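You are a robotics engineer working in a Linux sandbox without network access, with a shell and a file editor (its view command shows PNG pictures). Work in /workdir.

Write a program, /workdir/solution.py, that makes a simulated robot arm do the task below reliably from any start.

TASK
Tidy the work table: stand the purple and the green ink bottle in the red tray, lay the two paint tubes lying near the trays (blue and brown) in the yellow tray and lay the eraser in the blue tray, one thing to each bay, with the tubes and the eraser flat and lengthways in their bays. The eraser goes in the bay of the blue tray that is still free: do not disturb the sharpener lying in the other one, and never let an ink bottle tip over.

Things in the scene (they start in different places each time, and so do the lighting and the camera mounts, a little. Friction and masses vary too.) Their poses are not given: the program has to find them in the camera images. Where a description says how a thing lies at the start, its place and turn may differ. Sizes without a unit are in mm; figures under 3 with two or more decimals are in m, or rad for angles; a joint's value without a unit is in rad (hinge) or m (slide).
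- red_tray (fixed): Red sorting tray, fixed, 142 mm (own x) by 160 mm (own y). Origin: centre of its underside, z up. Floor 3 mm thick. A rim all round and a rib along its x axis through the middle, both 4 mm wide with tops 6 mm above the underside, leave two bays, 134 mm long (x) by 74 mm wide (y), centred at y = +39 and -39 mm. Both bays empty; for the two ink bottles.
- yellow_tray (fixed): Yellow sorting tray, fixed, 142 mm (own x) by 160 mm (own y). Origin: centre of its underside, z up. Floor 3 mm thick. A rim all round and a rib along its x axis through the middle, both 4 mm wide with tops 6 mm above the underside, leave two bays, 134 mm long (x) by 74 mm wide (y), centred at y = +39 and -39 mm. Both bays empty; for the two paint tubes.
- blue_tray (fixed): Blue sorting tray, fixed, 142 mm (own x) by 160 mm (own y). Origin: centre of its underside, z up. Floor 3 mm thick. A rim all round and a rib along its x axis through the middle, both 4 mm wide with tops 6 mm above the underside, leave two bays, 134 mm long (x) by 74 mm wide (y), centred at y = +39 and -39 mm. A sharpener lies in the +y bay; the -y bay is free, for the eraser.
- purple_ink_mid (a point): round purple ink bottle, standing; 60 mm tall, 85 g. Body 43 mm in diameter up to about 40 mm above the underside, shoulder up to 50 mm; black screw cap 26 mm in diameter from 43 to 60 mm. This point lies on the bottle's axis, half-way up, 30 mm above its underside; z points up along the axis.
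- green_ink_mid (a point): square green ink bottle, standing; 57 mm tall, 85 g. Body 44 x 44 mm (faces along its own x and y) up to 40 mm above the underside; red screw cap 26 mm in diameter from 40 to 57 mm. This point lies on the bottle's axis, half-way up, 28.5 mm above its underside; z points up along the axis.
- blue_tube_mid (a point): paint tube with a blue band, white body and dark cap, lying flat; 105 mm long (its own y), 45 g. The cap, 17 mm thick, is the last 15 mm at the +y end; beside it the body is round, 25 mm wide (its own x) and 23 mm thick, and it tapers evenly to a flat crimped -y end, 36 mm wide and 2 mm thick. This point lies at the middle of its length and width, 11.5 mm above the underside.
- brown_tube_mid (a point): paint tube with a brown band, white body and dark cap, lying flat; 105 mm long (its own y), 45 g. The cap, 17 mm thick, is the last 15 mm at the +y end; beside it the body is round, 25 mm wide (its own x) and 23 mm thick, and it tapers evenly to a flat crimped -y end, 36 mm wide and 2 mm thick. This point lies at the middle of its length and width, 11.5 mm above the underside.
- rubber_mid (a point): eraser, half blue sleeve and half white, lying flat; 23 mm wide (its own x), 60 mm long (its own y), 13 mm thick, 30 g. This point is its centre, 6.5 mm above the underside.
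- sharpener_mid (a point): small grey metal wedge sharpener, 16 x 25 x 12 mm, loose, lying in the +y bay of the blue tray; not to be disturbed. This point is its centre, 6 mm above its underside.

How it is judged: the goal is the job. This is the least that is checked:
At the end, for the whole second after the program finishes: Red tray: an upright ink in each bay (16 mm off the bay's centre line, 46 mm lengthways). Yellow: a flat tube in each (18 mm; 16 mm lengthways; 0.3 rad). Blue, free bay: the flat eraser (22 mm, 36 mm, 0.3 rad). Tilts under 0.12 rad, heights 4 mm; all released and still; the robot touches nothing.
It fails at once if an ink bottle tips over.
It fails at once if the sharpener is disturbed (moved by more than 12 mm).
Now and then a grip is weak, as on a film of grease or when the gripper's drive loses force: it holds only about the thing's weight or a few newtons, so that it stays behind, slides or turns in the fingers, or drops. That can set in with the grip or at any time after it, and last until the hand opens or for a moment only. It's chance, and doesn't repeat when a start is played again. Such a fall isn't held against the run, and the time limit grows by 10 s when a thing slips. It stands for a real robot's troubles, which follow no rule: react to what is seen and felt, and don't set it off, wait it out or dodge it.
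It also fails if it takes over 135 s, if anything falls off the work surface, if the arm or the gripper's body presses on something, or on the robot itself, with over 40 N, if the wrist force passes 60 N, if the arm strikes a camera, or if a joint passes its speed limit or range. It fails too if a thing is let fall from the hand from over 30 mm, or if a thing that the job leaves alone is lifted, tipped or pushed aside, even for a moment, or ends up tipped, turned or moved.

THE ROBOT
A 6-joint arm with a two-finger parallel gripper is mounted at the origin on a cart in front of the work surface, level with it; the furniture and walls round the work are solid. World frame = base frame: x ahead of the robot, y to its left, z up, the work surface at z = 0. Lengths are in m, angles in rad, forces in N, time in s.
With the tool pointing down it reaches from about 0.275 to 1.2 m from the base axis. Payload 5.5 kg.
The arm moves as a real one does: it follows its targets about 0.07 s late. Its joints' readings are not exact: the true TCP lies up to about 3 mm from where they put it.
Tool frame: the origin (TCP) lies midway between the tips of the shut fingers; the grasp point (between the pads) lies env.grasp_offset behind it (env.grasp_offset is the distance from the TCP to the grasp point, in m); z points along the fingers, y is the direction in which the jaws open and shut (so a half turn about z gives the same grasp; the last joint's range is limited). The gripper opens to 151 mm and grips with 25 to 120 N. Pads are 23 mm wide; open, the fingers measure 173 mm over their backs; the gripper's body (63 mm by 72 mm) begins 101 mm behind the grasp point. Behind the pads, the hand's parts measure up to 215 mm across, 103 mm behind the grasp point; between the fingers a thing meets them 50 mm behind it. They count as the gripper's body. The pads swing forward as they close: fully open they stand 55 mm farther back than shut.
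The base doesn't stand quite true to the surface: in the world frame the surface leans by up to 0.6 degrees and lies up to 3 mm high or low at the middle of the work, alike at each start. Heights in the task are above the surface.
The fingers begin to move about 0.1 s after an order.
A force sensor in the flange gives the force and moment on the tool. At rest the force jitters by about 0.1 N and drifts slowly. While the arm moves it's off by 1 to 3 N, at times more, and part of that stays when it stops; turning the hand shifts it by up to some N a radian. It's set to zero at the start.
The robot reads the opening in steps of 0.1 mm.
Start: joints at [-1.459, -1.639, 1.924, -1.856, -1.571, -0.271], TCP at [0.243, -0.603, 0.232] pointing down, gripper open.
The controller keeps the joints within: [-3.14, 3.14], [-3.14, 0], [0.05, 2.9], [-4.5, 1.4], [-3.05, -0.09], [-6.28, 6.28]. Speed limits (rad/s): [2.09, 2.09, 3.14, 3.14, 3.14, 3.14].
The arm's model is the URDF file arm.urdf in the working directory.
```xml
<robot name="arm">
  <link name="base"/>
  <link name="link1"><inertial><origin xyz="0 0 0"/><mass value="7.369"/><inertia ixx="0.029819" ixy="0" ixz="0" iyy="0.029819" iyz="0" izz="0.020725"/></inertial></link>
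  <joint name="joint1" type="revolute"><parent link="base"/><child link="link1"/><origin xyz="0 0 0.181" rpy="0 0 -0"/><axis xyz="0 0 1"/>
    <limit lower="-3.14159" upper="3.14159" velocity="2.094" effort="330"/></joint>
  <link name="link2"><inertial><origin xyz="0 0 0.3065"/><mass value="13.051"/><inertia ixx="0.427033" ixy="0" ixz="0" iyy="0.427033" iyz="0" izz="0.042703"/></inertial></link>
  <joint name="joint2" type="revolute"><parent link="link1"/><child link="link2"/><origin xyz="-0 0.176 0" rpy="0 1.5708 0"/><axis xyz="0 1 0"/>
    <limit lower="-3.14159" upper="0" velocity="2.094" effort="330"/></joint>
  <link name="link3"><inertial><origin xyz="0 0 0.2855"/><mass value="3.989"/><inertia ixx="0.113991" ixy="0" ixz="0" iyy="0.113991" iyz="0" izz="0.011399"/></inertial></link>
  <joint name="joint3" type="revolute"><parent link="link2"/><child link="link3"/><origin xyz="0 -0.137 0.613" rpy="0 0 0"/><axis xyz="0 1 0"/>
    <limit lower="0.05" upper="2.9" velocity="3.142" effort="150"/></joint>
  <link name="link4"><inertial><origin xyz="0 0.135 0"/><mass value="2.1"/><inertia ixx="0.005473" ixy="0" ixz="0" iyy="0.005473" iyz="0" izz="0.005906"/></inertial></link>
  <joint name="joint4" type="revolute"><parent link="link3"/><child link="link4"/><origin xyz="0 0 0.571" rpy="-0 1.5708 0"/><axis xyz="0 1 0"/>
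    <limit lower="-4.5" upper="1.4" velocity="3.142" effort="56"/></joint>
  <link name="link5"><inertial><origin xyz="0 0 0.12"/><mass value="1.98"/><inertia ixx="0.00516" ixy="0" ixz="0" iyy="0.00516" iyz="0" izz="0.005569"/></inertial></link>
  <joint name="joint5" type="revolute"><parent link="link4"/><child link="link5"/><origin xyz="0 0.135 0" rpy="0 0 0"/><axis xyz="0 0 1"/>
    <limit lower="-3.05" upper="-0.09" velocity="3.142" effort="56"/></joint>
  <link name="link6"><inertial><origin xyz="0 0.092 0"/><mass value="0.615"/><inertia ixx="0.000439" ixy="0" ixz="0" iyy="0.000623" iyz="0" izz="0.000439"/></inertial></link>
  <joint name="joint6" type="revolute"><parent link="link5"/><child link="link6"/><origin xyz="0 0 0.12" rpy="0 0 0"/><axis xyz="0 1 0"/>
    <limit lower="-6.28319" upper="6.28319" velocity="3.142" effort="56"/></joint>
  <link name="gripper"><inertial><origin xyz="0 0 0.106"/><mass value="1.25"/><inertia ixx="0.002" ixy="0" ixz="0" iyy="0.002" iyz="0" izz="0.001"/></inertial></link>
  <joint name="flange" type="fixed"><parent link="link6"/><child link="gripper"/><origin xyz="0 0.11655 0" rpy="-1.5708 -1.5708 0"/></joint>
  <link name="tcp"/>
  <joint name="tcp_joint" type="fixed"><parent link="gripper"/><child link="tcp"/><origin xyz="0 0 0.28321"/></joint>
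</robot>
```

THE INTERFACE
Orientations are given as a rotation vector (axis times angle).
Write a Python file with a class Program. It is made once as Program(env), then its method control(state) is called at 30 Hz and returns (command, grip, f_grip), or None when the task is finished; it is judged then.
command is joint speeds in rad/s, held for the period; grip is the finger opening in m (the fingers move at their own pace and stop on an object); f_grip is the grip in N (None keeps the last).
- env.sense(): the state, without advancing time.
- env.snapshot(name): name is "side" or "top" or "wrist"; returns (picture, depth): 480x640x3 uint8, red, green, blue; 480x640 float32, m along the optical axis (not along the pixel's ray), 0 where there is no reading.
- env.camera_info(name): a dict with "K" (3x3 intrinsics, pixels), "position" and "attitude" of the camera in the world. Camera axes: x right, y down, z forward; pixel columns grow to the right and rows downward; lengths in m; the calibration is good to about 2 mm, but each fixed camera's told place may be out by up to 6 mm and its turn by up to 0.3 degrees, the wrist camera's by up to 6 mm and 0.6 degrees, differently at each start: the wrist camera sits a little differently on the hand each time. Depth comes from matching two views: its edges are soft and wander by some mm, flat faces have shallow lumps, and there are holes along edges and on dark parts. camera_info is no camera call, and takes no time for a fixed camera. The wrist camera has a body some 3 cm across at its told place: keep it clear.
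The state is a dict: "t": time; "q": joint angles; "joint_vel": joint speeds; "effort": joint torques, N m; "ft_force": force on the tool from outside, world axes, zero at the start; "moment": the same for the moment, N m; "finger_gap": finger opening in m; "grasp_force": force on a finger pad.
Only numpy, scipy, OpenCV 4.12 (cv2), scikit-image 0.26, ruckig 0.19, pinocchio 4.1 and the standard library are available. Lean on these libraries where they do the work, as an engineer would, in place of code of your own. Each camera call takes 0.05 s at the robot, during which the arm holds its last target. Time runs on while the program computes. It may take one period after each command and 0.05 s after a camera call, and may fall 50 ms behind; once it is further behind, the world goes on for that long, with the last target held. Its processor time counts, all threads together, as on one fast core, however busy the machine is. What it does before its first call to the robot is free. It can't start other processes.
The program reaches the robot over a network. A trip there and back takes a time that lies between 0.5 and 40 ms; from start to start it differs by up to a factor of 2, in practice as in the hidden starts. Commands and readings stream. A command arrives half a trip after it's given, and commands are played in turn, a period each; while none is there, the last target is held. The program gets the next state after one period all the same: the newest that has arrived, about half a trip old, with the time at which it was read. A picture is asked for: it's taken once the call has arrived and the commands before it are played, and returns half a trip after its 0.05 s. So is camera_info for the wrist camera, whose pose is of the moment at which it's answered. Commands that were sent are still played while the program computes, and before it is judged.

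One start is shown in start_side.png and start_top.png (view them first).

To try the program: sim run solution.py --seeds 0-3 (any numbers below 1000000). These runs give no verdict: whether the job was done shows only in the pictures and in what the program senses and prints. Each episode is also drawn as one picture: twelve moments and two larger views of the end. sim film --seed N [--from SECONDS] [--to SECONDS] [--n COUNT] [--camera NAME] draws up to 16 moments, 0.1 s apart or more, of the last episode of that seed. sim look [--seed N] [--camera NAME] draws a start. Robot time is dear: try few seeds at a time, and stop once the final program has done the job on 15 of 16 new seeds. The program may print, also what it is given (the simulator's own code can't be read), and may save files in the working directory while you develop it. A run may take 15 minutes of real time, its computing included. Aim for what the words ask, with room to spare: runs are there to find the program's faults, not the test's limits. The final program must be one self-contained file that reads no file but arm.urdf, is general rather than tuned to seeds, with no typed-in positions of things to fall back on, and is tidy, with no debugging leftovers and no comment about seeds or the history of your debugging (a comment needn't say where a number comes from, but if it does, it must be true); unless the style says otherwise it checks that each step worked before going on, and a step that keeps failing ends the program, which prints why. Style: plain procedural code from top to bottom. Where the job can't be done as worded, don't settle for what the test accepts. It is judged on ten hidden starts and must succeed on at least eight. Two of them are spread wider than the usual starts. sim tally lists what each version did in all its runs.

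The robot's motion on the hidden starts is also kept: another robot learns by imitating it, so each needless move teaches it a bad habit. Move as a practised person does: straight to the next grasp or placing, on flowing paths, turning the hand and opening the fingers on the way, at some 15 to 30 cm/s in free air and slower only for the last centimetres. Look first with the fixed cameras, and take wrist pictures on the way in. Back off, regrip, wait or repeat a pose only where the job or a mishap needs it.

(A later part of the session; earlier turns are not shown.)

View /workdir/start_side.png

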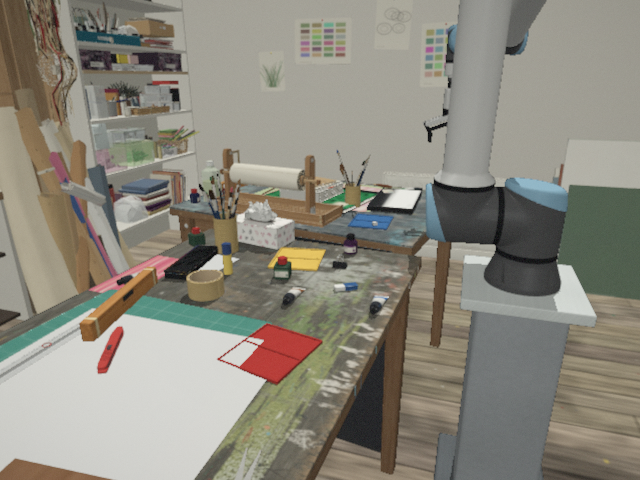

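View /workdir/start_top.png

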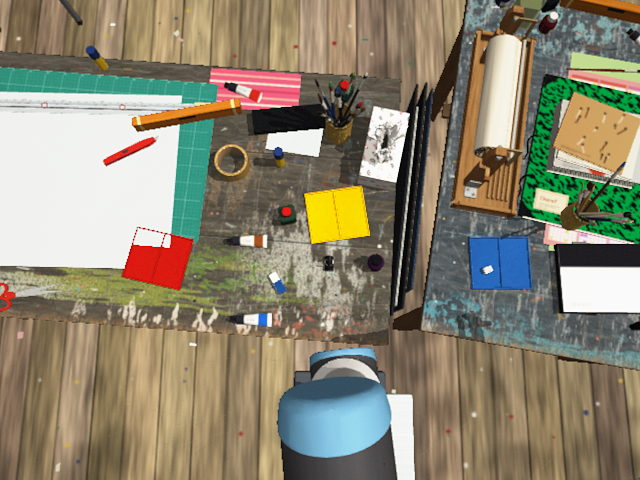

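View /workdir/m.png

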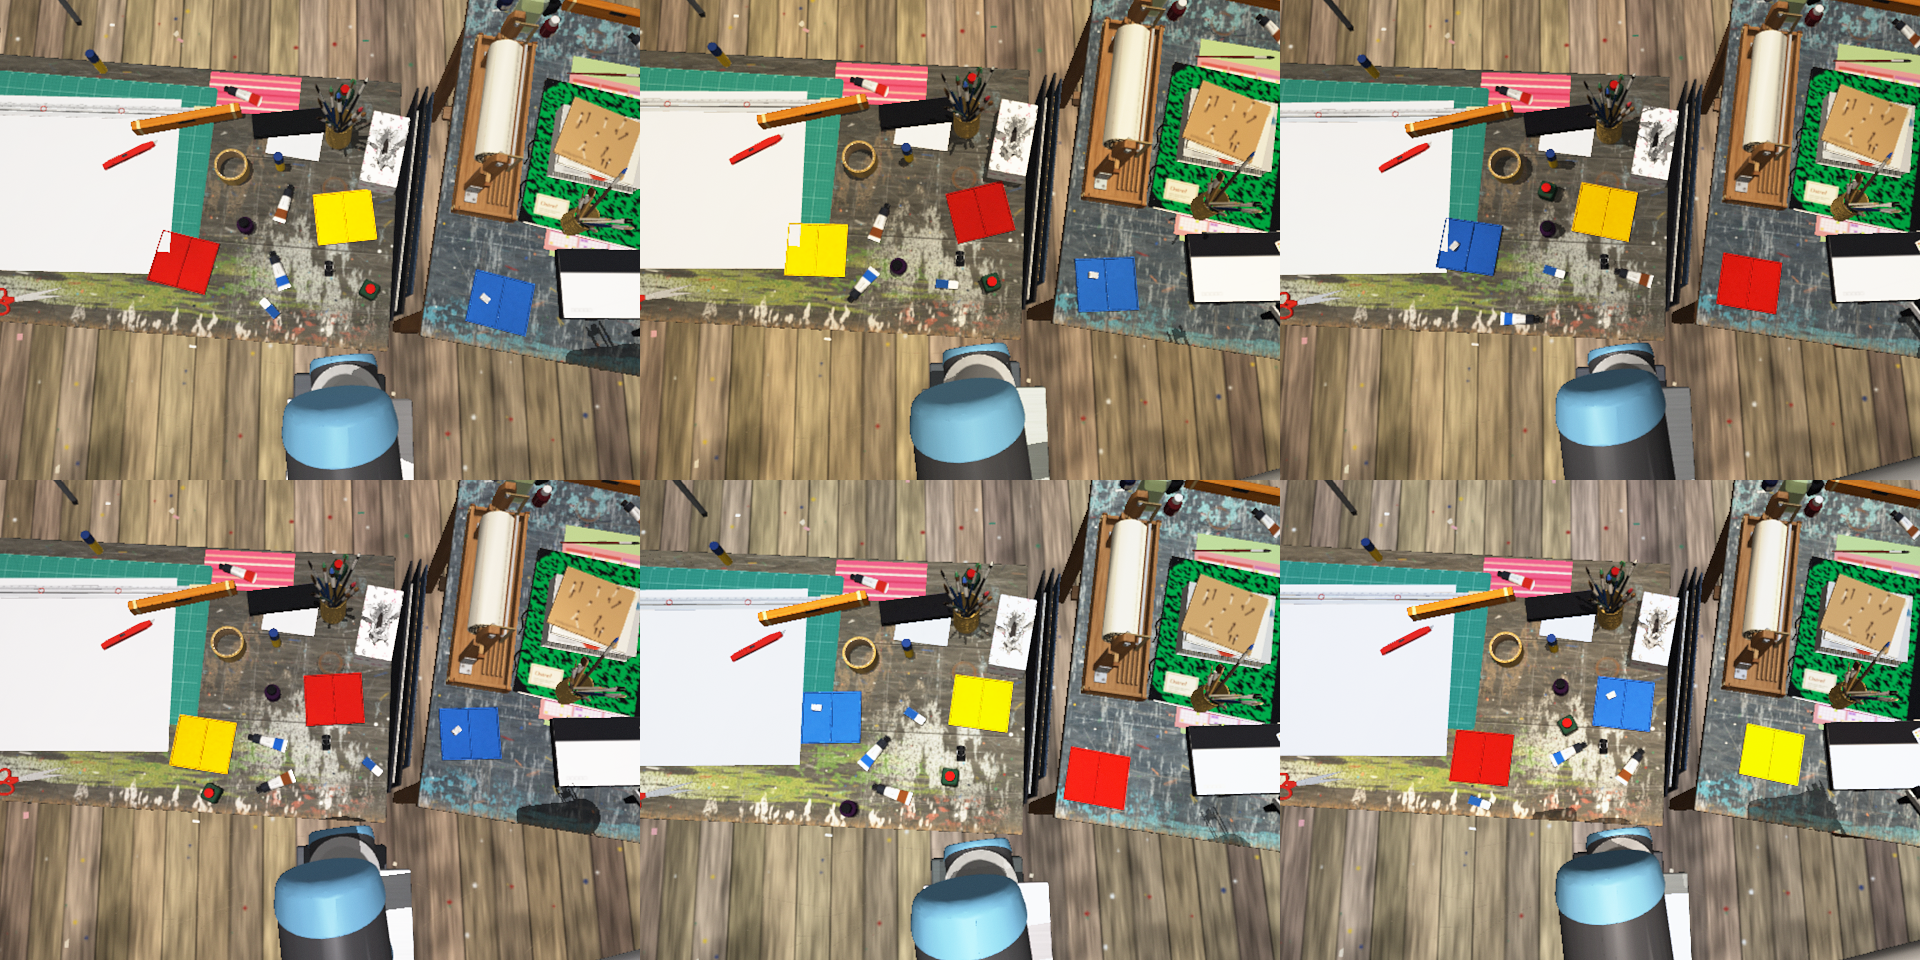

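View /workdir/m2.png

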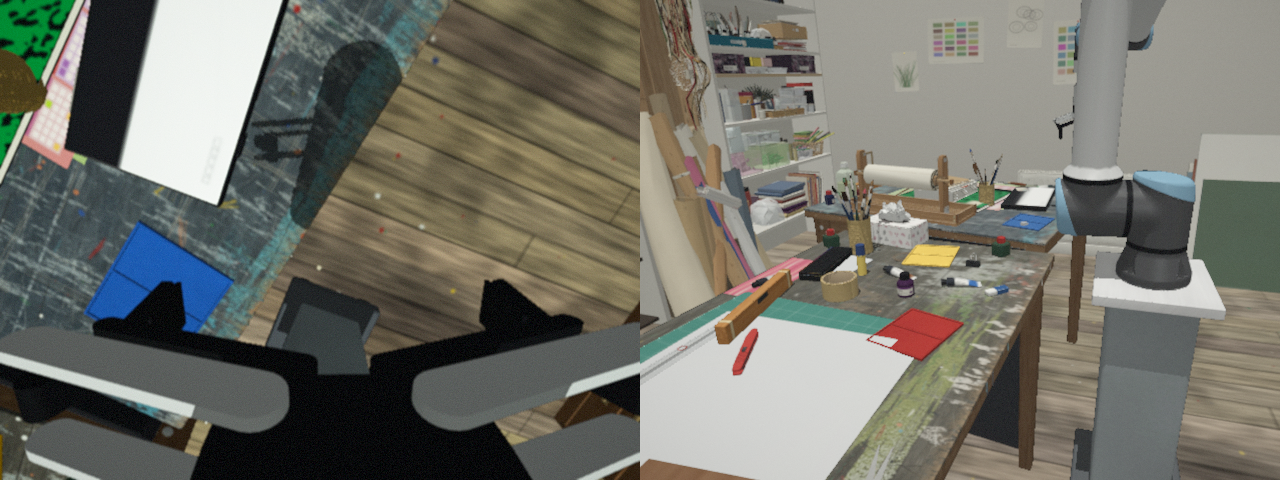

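```bash
cd /workdir; mkdir -p data; cat > probe.py <<'E'
import numpy as np, pickle, time, os
class Program:
    def __init__(s, env):
        s.env=env
    def control(s, st):
        env=s.env
        d={'st':st,'go':env.grasp_offset}
        for n in ('top','side','wrist'):
            d[n]=(env.snapshot(n),env.camera_info(n))
            print(n,env.sense()['t'],d[n][1])
        print(st, env.grasp_offset, [a for a in dir(env) if a[0]!='_'])
        k=len([f for f in os.listdir('/workdir/data') if f.startswith('p')])
        pickle.dump(d,open(f'/workdir/data/p{k}.pkl','wb'))
        return None
E
time sim run probe.py --seeds 0; ls data pics
```

```text
seed 0: ran (1.46 s)
  peaks (forces smoothed over 0.04 s; joint_speed as a share of its limit): {'wrist_N': 0.05, 'joint_speed': 0.0}
  printed:
    top 0.05 {'K': array([[506.0710979 ,   0.        , 321.11193759],
           [  0.        , 506.0710979 , 248.15004783],
           [  0.        ,   0.        ,   1.        ]]), 'position': array([0.29589673, 0.08762829, 1.34128209]), 'attitude': array([-2.1332653 ,  2.12580587, -0.20676321])}
    side 0.1 {'K': array([[462.81169735,   0.        , 323.11639984],
           [  0.        , 462.81169735, 244.10921669],
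           [  0.        ,   0.        ,   1.        ]]), 'position': array([0.14435063, 1.24626043, 0.49982409]), 'attitude': array([-0.34590943,  2.40700686, -1.6870567 ])}
    wrist 0.1583 {'K': array([[362.24002002,   0.        , 317.52823389],
           [  0.        , 362.24002002, 242.13066602],
           [  0.        ,   0.        ,   1.        ]]), 'position': array([ 0.27869662, -0.67470404,  0.45428756]), 'attitude': array([ 0.57945808, -2.99336163, -0.46069263])}
    {'t': 0.0, 'q': array([-1.45900148, -1.6387006 ,  1.92420272, -1.85629963, -1.57079907,
           -0.27100382]), 'joint_vel': array([ 0.00096815, -0.0005531 , -0.00249342, -0.00120411, -0.00197113,
           -0.00018456]), 'effort': array([ 1.93100842e-01, -4.14177058e+01, -4.70279406e+01, -4.54202635e+00,
           -9.60877690e-03,  1.56287467e-02]), 'ft_force': array([0., 0., 0.]), 'moment': array([-4.15993141e-05, -5.85315640e-04,  3.54063518e-04]), 'grasp_force': 0.0, 'finger_gap': 0.15079199999999998} 0.018 ['Unreachable', 'camera_info', 'grasp_offset', 'sense', 'snapshot']
1 run
data:
p0.pkl

pics:
look_1.png
look_2.png
look_3.png
look_4.png
look_5.png
look_6.png
look_7.png
look_8.png

real	0m5.676s
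user	0m0.039s
sys	0m0.011s
```

```bash
cd /workdir; sed -i "s/^            print(n.*//; s/^        print(st.*//" probe.py; sim run probe.py --seeds 1-11 | grep -v peaks; cat > lib0.py <<'E'
import numpy as np, pickle, cv2
from scipy.spatial.transform import Rotation as Rot
def cloud(dep,ci):
    K=ci['K'];R=Rot.from_rotvec(ci['attitude']).as_matrix()
    v,u=np.mgrid[:480,:640]
    P=np.stack([(u-K[0,2])/K[0,0]*dep,(v-K[1,2])/K[1,1]*dep,dep],-1)
    return P@R.T+ci['position']
E
python -c "
from lib0 import *
d=pickle.load(open('data/p0.pkl','rb'))
out=[]
for n in ('top','side','wrist'):
    (im,dep),ci=d[n];P=cloud(dep,ci)
    h=cv2.applyColorMap(np.clip((P[...,2]+.02)/.1*255,0,255).astype('u1'),cv2.COLORMAP_TURBO);h[dep==0]=0
    a=np.hstack([im[...,::-1],h])
    if n=='top':
        cv2.imwrite('m2.png',cv2.resize(np.vstack([im[120:360,100:600,::-1],h[120:360,100:600]]),None,fx=3,fy=3,interpolation=0))
        for uv in [(180,265),(345,215),(500,300),(245,226),(370,290),(230,165),(400,280),(330,268),(240,320),(340,130)]: print(uv,P[uv[1],uv[0]])
    out.append(a)
cv2.imwrite('m.png',np.vstack(out))
"
```

View /workdir/m.png

View /workdir/m2.png

```text
seed 1: ran (1.46 s)
seed 2: ran (1.46 s)
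seed 3: ran (1.47 s)
seed 4: ran (1.46 s)
seed 5: ran (1.46 s)
seed 6: ran (1.46 s)
seed 7: ran (1.46 s)
seed 8: ran (1.46 s)
seed 9: ran (1.46 s)
seed 10: ran (1.46 s)
seed 11: ran (1.46 s)
11 run
(180, 265) [0.49699948 0.45020635 0.00511792]
(345, 215) [0.63562235 0.01014449 0.00773521]
(500, 300) [ 0.40649385 -0.39697203  0.01008736]
(245, 226) [0.59247517 0.27327812 0.05624937]
(370, 290) [ 0.42614846 -0.04869661  0.06410606]
(230, 165) [0.77736549 0.32744631 0.00411659]
(400, 280) [ 0.46675464 -0.14571226 -0.05766172]
(330, 268) [0.48846568 0.05128933 0.01943686]
(240, 320) [0.352448   0.28621531 0.00467816]
(340, 130) [0.84907604 0.02621251 0.08025524]
```

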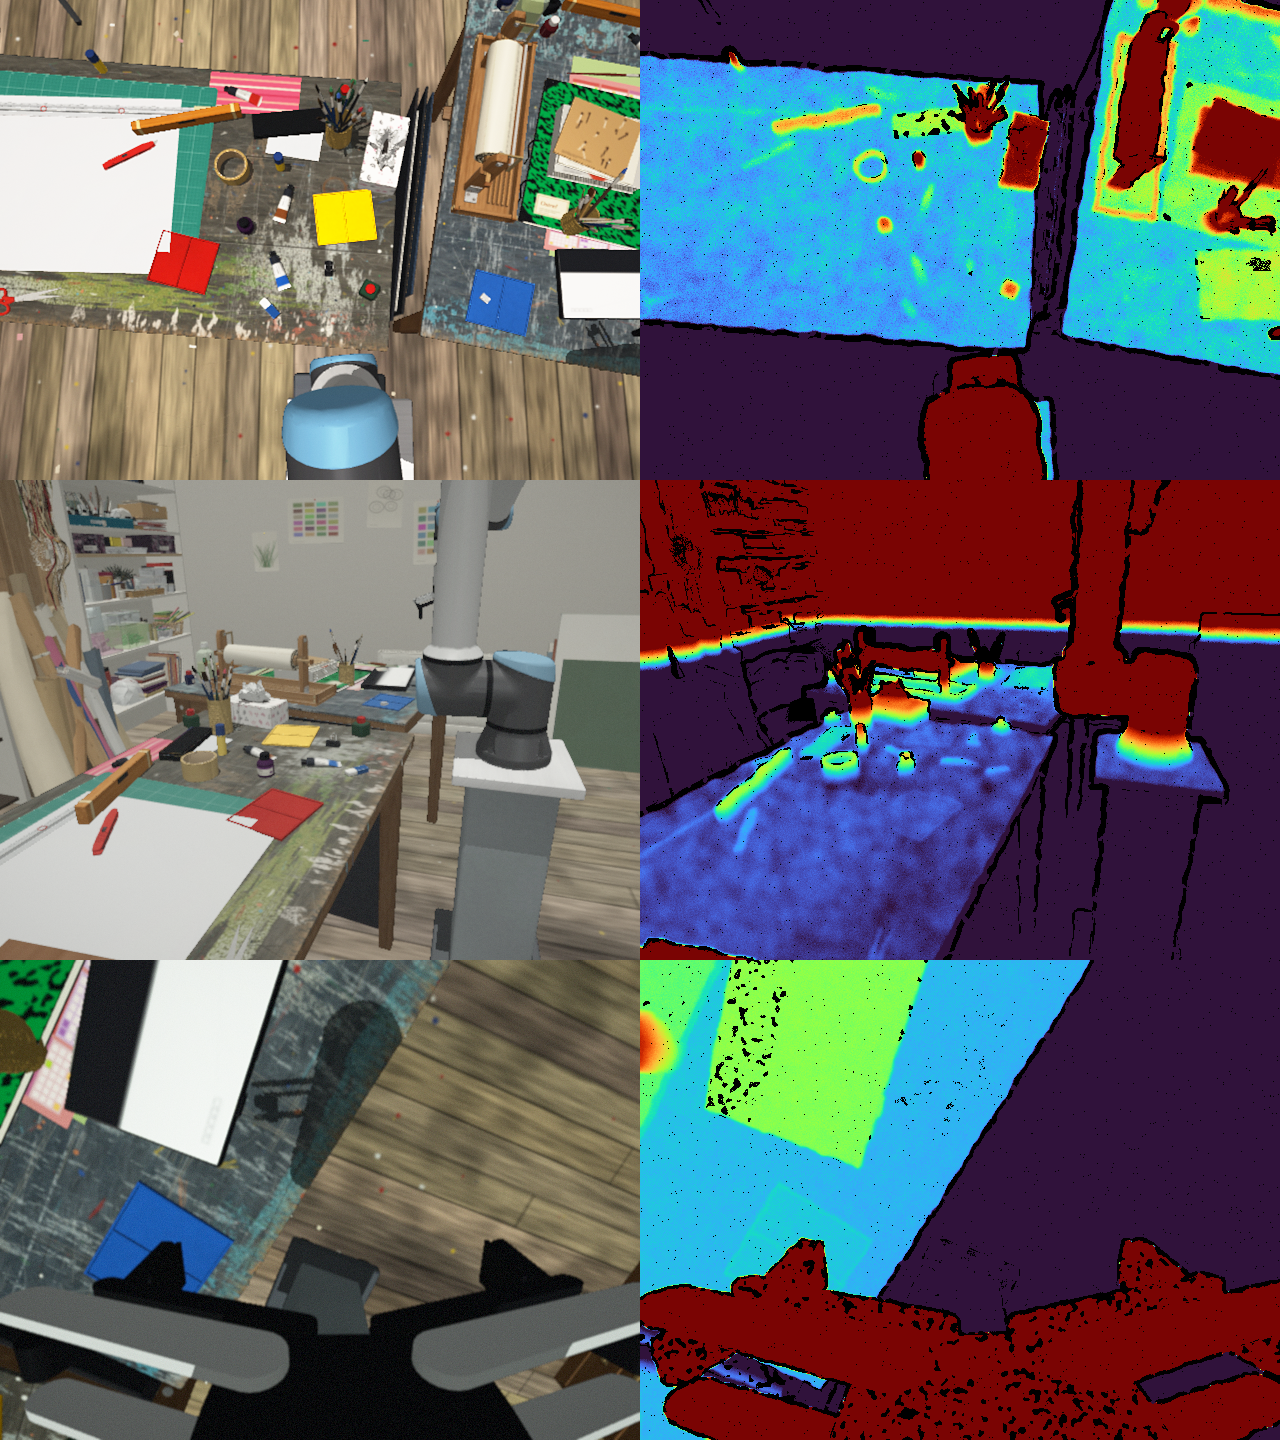

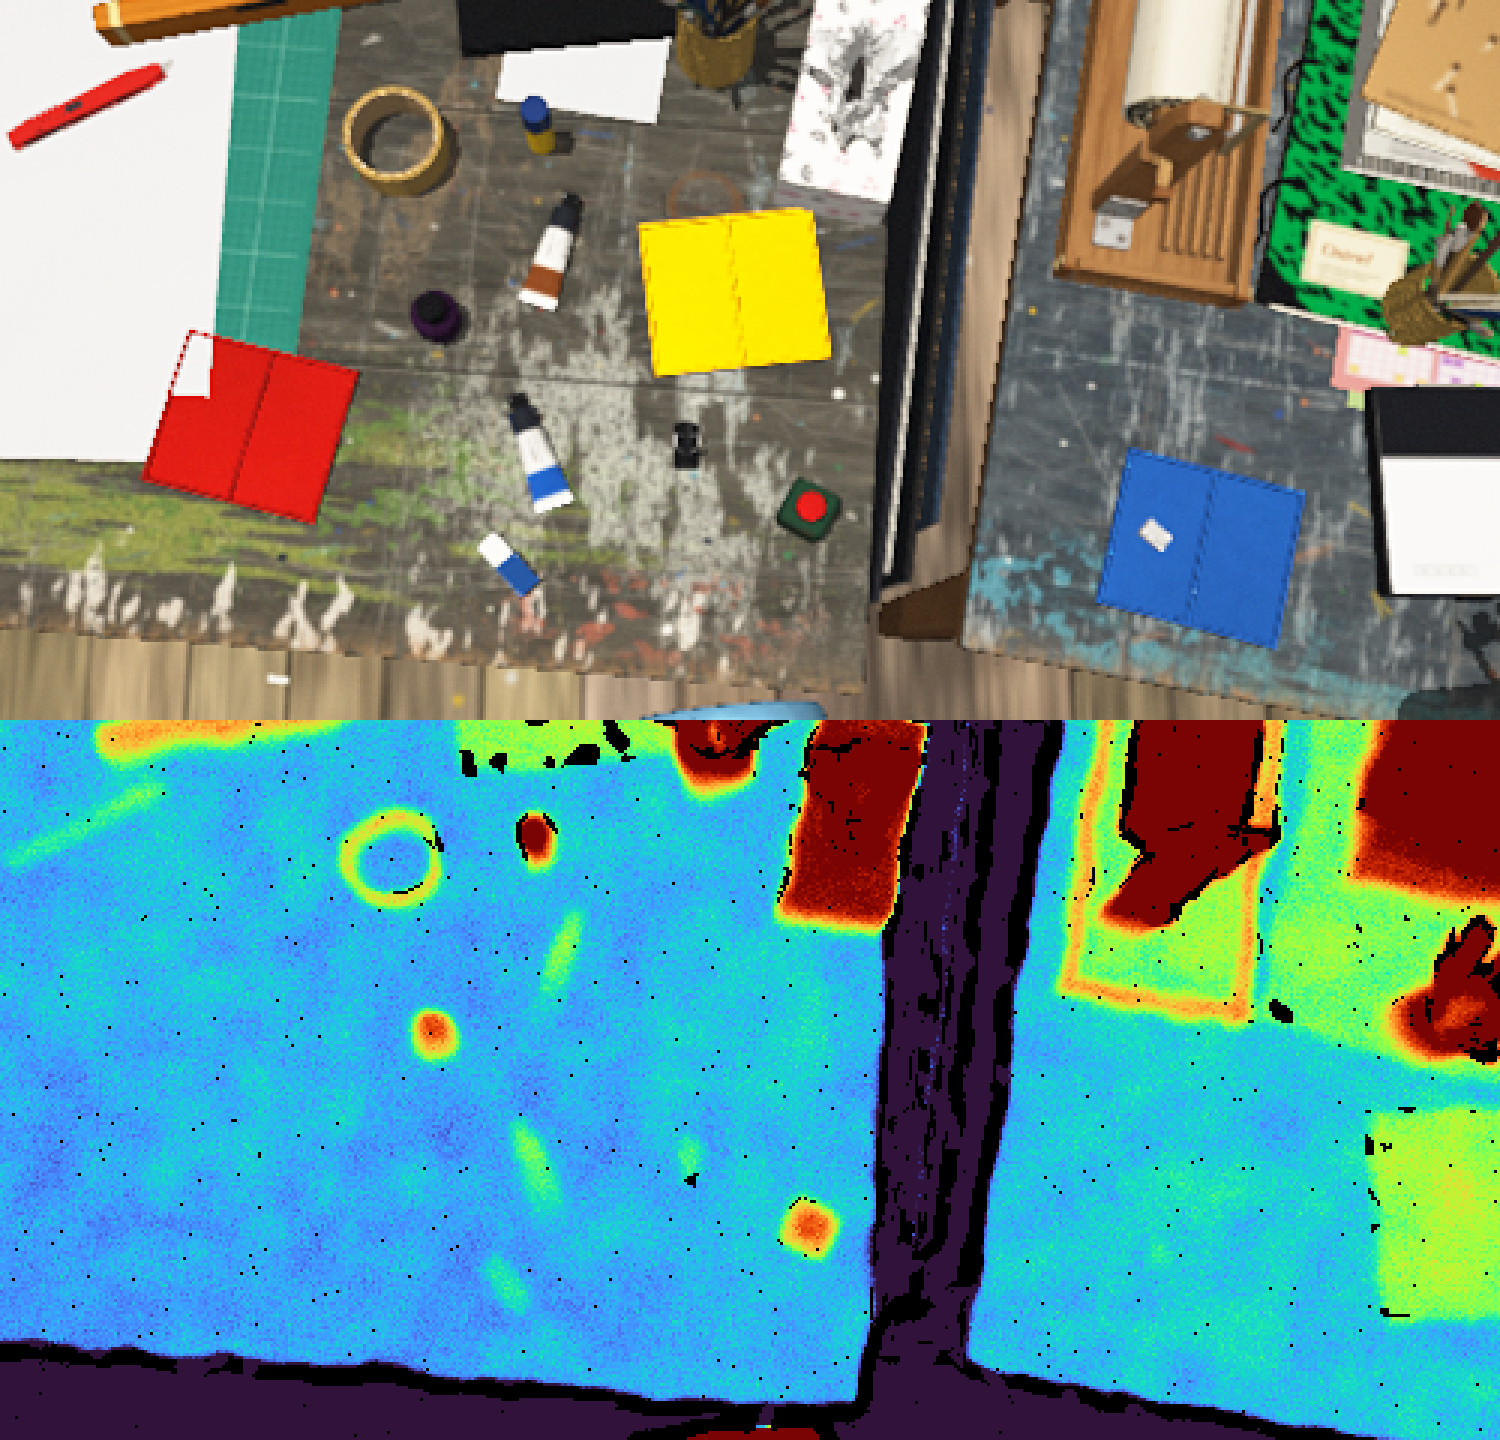

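```bash
cd /workdir; cat >> lib0.py <<'E'
import pinocchio as pin
M=pin.buildModelFromUrdf('/workdir/arm.urdf');D=M.createData();F=M.getFrameId('tcp')
def fk(q):
    pin.framesForwardKinematics(M,D,q);return D.oMf[F].homogeneous.copy()
def T(ci):
    t=np.eye(4);t[:3,:3]=Rot.from_rotvec(ci['attitude']).as_matrix();t[:3,3]=ci['position'];return t
np.set_printoptions(precision=4,suppress=True,linewidth=150)
E
python -c "
from lib0 import *
ims=[];tops=[]
for k in range(12):
    d=pickle.load(open(f'data/p{k}.pkl','rb'))
    (im,dep),ci=d['wrist'];X=np.linalg.inv(fk(d['st']['q']))@T(ci)
    print(k,X[:3,3],Rot.from_matrix(X[:3,:3]).as_rotvec(),ci['K'][[0,0,1],[0,2,2]],d['top'][1]['position'],d['st']['finger_gap'])
    ims.append(im[250:400,:,::-1]);tops.append(d['top'][0][0][130:350,110:570,::-1])
    if k==0:
        print(fk(d['st']['q']))
        P=cloud(dep,ci);Ti=np.linalg.inv(fk(d['st']['q']));Q=P@Ti[:3,:3].T+Ti[:3,3];Q=Q[(dep>0)&(dep<.25)]
        img=np.zeros((900,1000,3),'u1')
        for p in Q:
            c=int(500+p[1]*4000)
            cv2.circle(img,(c,int(40-p[2]*3000)),0,(255,255,255));cv2.circle(img,(c,int(750-p[0]*4000)),0,(0,int(np.clip(255+(p[2]+.05)*3000,0,255)),255))
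        cv2.imwrite('m3.png',img)
cv2.imwrite('m.png',np.vstack([np.hstack(ims[i:i+2]) for i in range(0,12,2)]))
cv2.imwrite('m2.png',cv2.resize(np.vstack([np.hstack(tops[i:i+2]) for i in range(6,12,2)]),None,fx=2,fy=2))
"
```

View /workdir/m.png

View /workdir/m2.png

View /workdir/m3.png

```text
0 [ 0.08   -0.0065 -0.2223] [-0.2399 -0.2396  1.5578] [362.24   317.5282 242.1307] [0.2959 0.0876 1.3413] 0.15079199999999998
[[ 0.3735 -0.9276 -0.      0.2428]
 [-0.9276 -0.3735  0.     -0.603 ]
 [-0.      0.     -1.      0.232 ]
 [ 0.      0.      0.      1.    ]]
1 [ 0.0799 -0.0065 -0.2223] [-0.2399 -0.2396  1.5578] [362.24   317.5282 242.1307] [0.2819 0.0696 1.3658] 0.15079199999999998
2 [ 0.08   -0.0065 -0.2223] [-0.2399 -0.2396  1.5578] [362.24   317.5282 242.1307] [0.2971 0.0691 1.3607] 0.15079199999999998
3 [ 0.08   -0.0065 -0.2223] [-0.2399 -0.2396  1.5578] [362.24   317.5282 242.1307] [0.2957 0.0769 1.3369] 0.15079199999999998
4 [ 0.08   -0.0065 -0.2223] [-0.2399 -0.2396  1.5578] [362.24   317.5282 242.1307] [0.2979 0.0751 1.3335] 0.15079199999999998
5 [ 0.0799 -0.0065 -0.2223] [-0.2399 -0.2396  1.5578] [362.24   317.5282 242.1307] [0.2722 0.0755 1.3634] 0.15079199999999998
6 [ 0.08   -0.0065 -0.2223] [-0.2399 -0.2396  1.5578] [362.24   317.5282 242.1307] [0.28   0.0568 1.3645] 0.15079199999999998
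7 [ 0.08   -0.0065 -0.2223] [-0.2399 -0.2396  1.5578] [362.24   317.5282 242.1307] [0.297  0.0858 1.3335] 0.15079199999999998
8 [ 0.0799 -0.0065 -0.2223] [-0.2399 -0.2396  1.5578] [362.24   317.5282 242.1307] [0.2711 0.0819 1.3552] 0.15079199999999998
9 [ 0.0799 -0.0065 -0.2223] [-0.2399 -0.2396  1.5578] [362.24   317.5282 242.1307] [0.2698 0.0707 1.3607] 0.15079199999999998
10 [ 0.08   -0.0065 -0.2223] [-0.2399 -0.2396  1.5578] [362.24   317.5282 242.1307] [0.2848 0.0718 1.3672] 0.15079199999999998
11 [ 0.0799 -0.0065 -0.2223] [-0.2399 -0.2396  1.5578] [362.24   317.5282 242.1307] [0.2732 0.0738 1.3348] 0.15079199999999998
```

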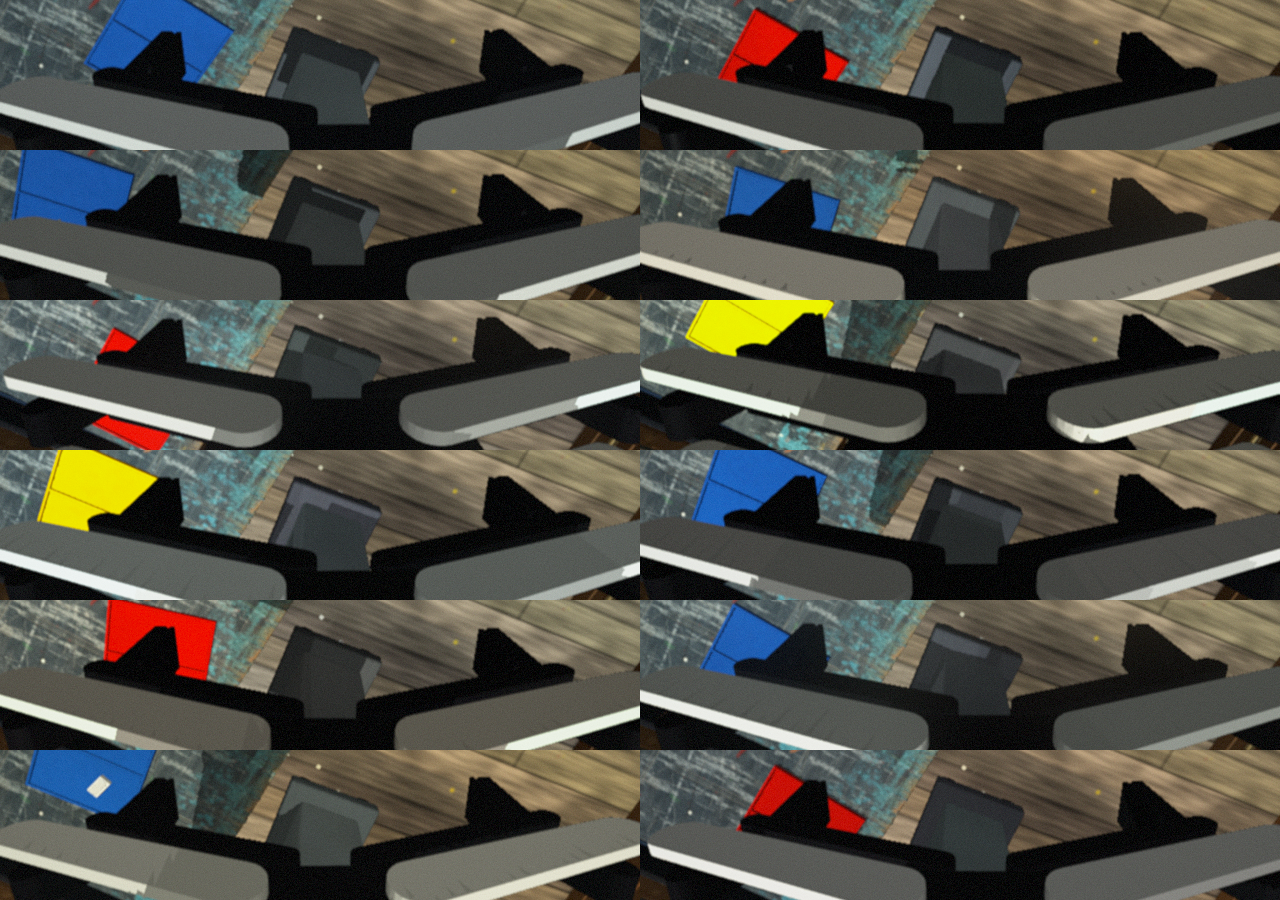

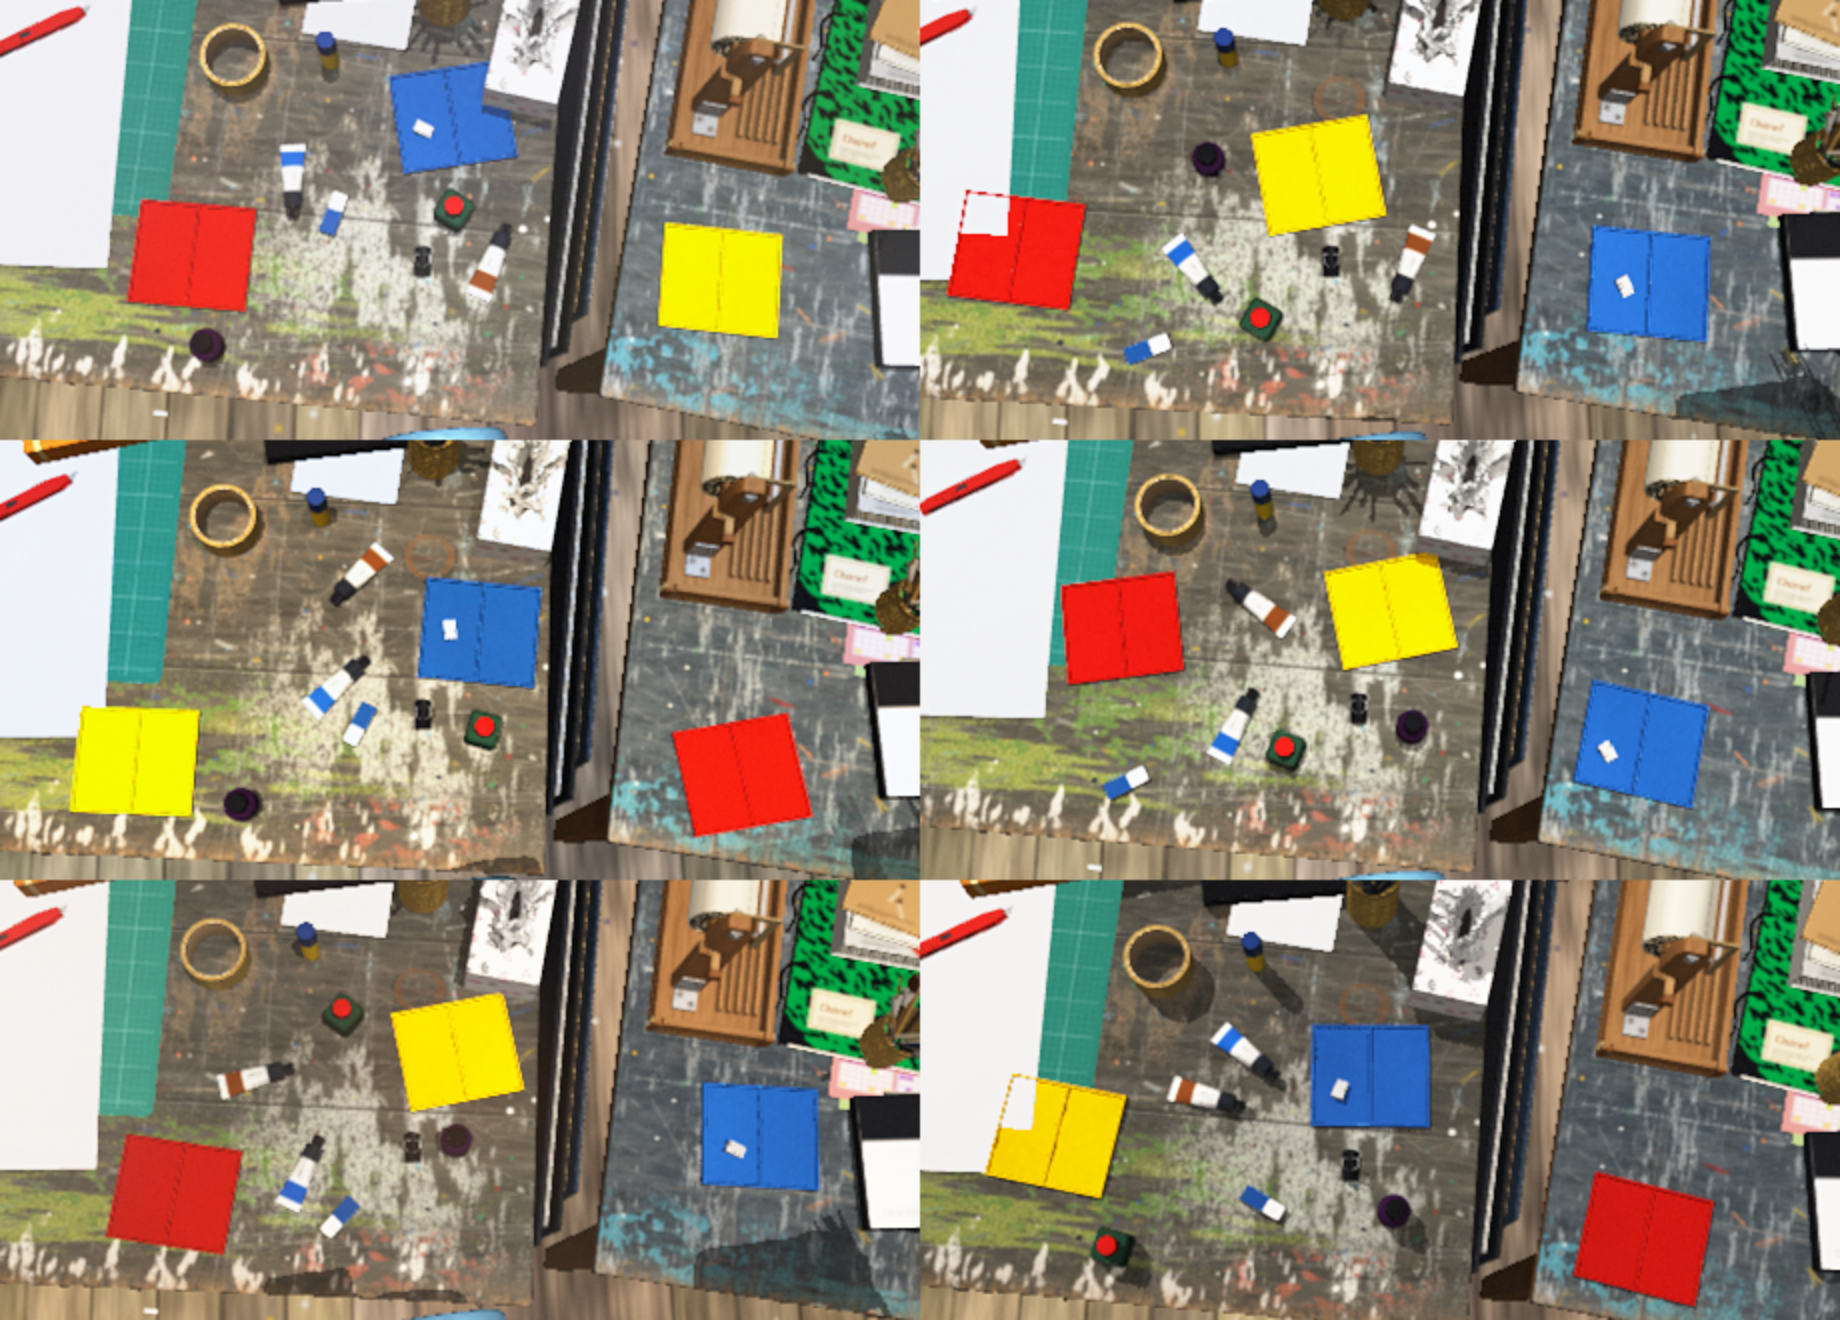

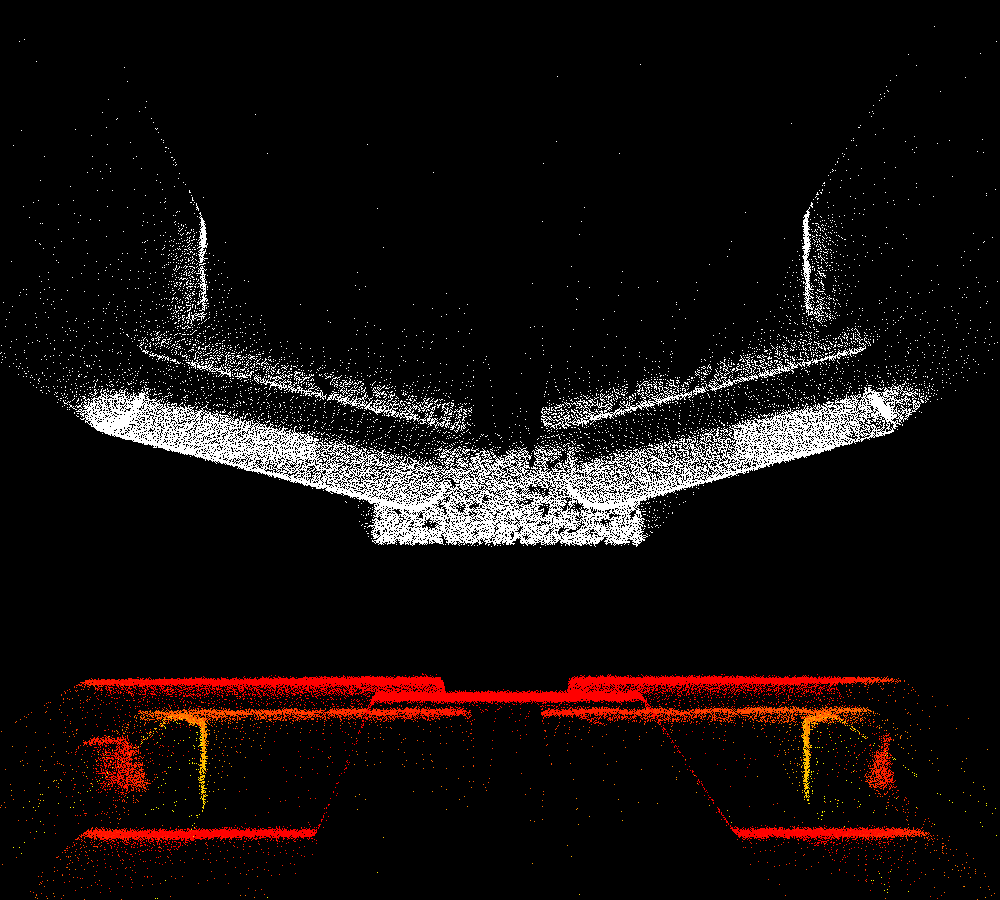

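```bash
cd /workdir; cat > a1.py <<'E'
from lib0 import *
rows=[]
for k in range(12):
    d=pickle.load(open(f'data/p{k}.pkl','rb'))
    (im,dep),ci=d['wrist'];P=cloud(dep,ci);Ti=np.linalg.inv(fk(d['st']['q']));Q=P@Ti[:3,:3].T+Ti[:3,3]
    g=np.hypot(*np.gradient(dep)); 
    Q=Q[(dep>0)&(dep<.25)]*1000
    x,y,z=Q.T
    def mode(v,w=1.0):
        h,e=np.histogram(v,np.arange(v.min(),v.max()+.5,.5));h=np.convolve(h,[1,2,1],'same');m=e[h.argmax()]+.25
        for _ in range(3): m=v[abs(v-m)<w].mean()
        return m
    pads=[mode(y[(s*y>65)&(s*y<86)&(z>-88)&(z<-50)]) for s in (1,-1)]
    y0=np.mean(pads); y=y-y0
    pl=[mode(x[(s*y>30)&(s*y<90)&(x>12)&(z<-110)]) for s in (1,-1)]
    x0=np.mean(pl); x=x-x0
    m=(abs(x)<1.5)&(abs(y)>30)&(abs(y)<90)
    zz=[np.median((z-.25*abs(y))[m&(s*y>0)]) for s in (1,-1)]
    ze=[np.percentile((z-.27*abs(y))[m&(s*y>0)],[3,97]) for s in (1,-1)]
    # pad extent
    mp=(abs(abs(y)-75.4)<.8)&(z>-88)
    # table
    Pw=P[(dep>.3)&(abs(P[...,2])<.015)]
    r=[y0,pads[0]-pads[1],x0,pl[0]-pl[1],*zz,*ze[0],*ze[1],*np.percentile(x[mp],[2,98]),np.percentile(z[mp],97),np.median(Pw[:,2])*1000]
    rows.append(r)
np.set_printoptions(precision=1)
print(np.array(rows));print(np.mean(rows,0))
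E
python a1.py
python -c "
from lib0 import *
import scipy.ndimage as ni
out=[]
for k in (0,3,6,10):
    d=pickle.load(open(f'data/p{k}.pkl','rb'));im=d['top'][0][0][150:340,130:550]
    hsv=cv2.cvtColor(im,cv2.COLOR_RGB2HSV);h,s,v=[hsv[...,i].astype(int) for i in range(3)]
    c=np.zeros_like(im)
    c[v<60]=60;c[(s<45)&(v>190)]=255
    c[(h>100)&(h<120)&(s>130)&(v>70)]=(255,0,0)
    c[((h<5)|(h>173))&(s>170)&(v>100)]=(0,0,255)
    c[(h>=5)&(h<16)&(s>140)&(v>70)]=(0,90,160)
    c[(h>19)&(h<35)&(s>190)&(v>150)]=(0,255,255)
    c[(h>125)&(h<165)&(s>80)&(v>15)]=(255,0,255)
    c[(h>50)&(h<85)&(s>70)&(v<110)]=(0,255,0)
    out.append(np.hstack([im[...,::-1],c]))
cv2.imwrite('m.png',cv2.resize(np.vstack(out),None,fx=2,fy=2,interpolation=0))
"
```

View /workdir/m.png

```text
[[   1.2  150.9   17.2    0.3 -152.4 -153.1 -161.5 -143.8 -161.8 -144.7  -29.4   -9.5  -58.8    5. ]
 [   0.4  150.3   16.1   -0.5 -150.7 -150.7 -159.6 -142.5 -159.5 -141.9  -29.2   -9.1  -57.7    2.6]
 [  -0.5  151.3   20.8   -0.  -153.2 -153.8 -162.3 -144.7 -162.4 -145.1  -29.    -9.6  -59.9    5. ]
 [  -4.7  150.9   18.3    0.3 -152.2 -152.3 -161.1 -143.5 -161.1 -143.8  -29.1   -9.3  -58.8    4.7]
 [  -0.4  150.7   21.4    0.6 -146.7 -146.6 -155.6 -137.6 -155.8 -138.1  -28.5   -9.3  -52.6   -2.3]
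 [   0.9  150.4   24.5   -0.5 -148.6 -149.  -157.9 -140.3 -157.9 -139.8  -27.9   -9.2  -54.5    1.2]
 [   1.2  150.4   20.6    0.2 -155.2 -155.8 -164.5 -146.8 -164.5 -147.1  -29.4   -9.4  -61.6    8.5]
 [  -2.   150.    20.8    0.7 -152.9 -152.6 -161.5 -144.2 -161.7 -144.4  -28.7   -9.7  -59.5    5.5]
 [  -2.4  151.7   18.7   -0.4 -152.2 -152.1 -161.1 -143.9 -161.  -143.3  -28.9   -9.7  -58.8    1.1]
 [   2.   151.4   19.9    0.1 -152.2 -152.5 -161.4 -143.8 -161.4 -143.7  -27.3   -9.4  -58.8    1.4]
 [  -4.3  150.7   16.8    0.2 -148.1 -148.4 -157.1 -139.4 -157.2 -140.1  -29.1   -9.5  -55.2    0.6]
 [   1.3  150.7   15.6   -0.  -149.5 -149.1 -158.2 -141.2 -158.  -140.4  -29.5   -9.3  -56.3   -0.7]]
[  -0.6  150.8   19.2    0.1 -151.2 -151.3 -160.1 -142.6 -160.2 -142.7  -28.8   -9.4  -57.7    2.7]
```

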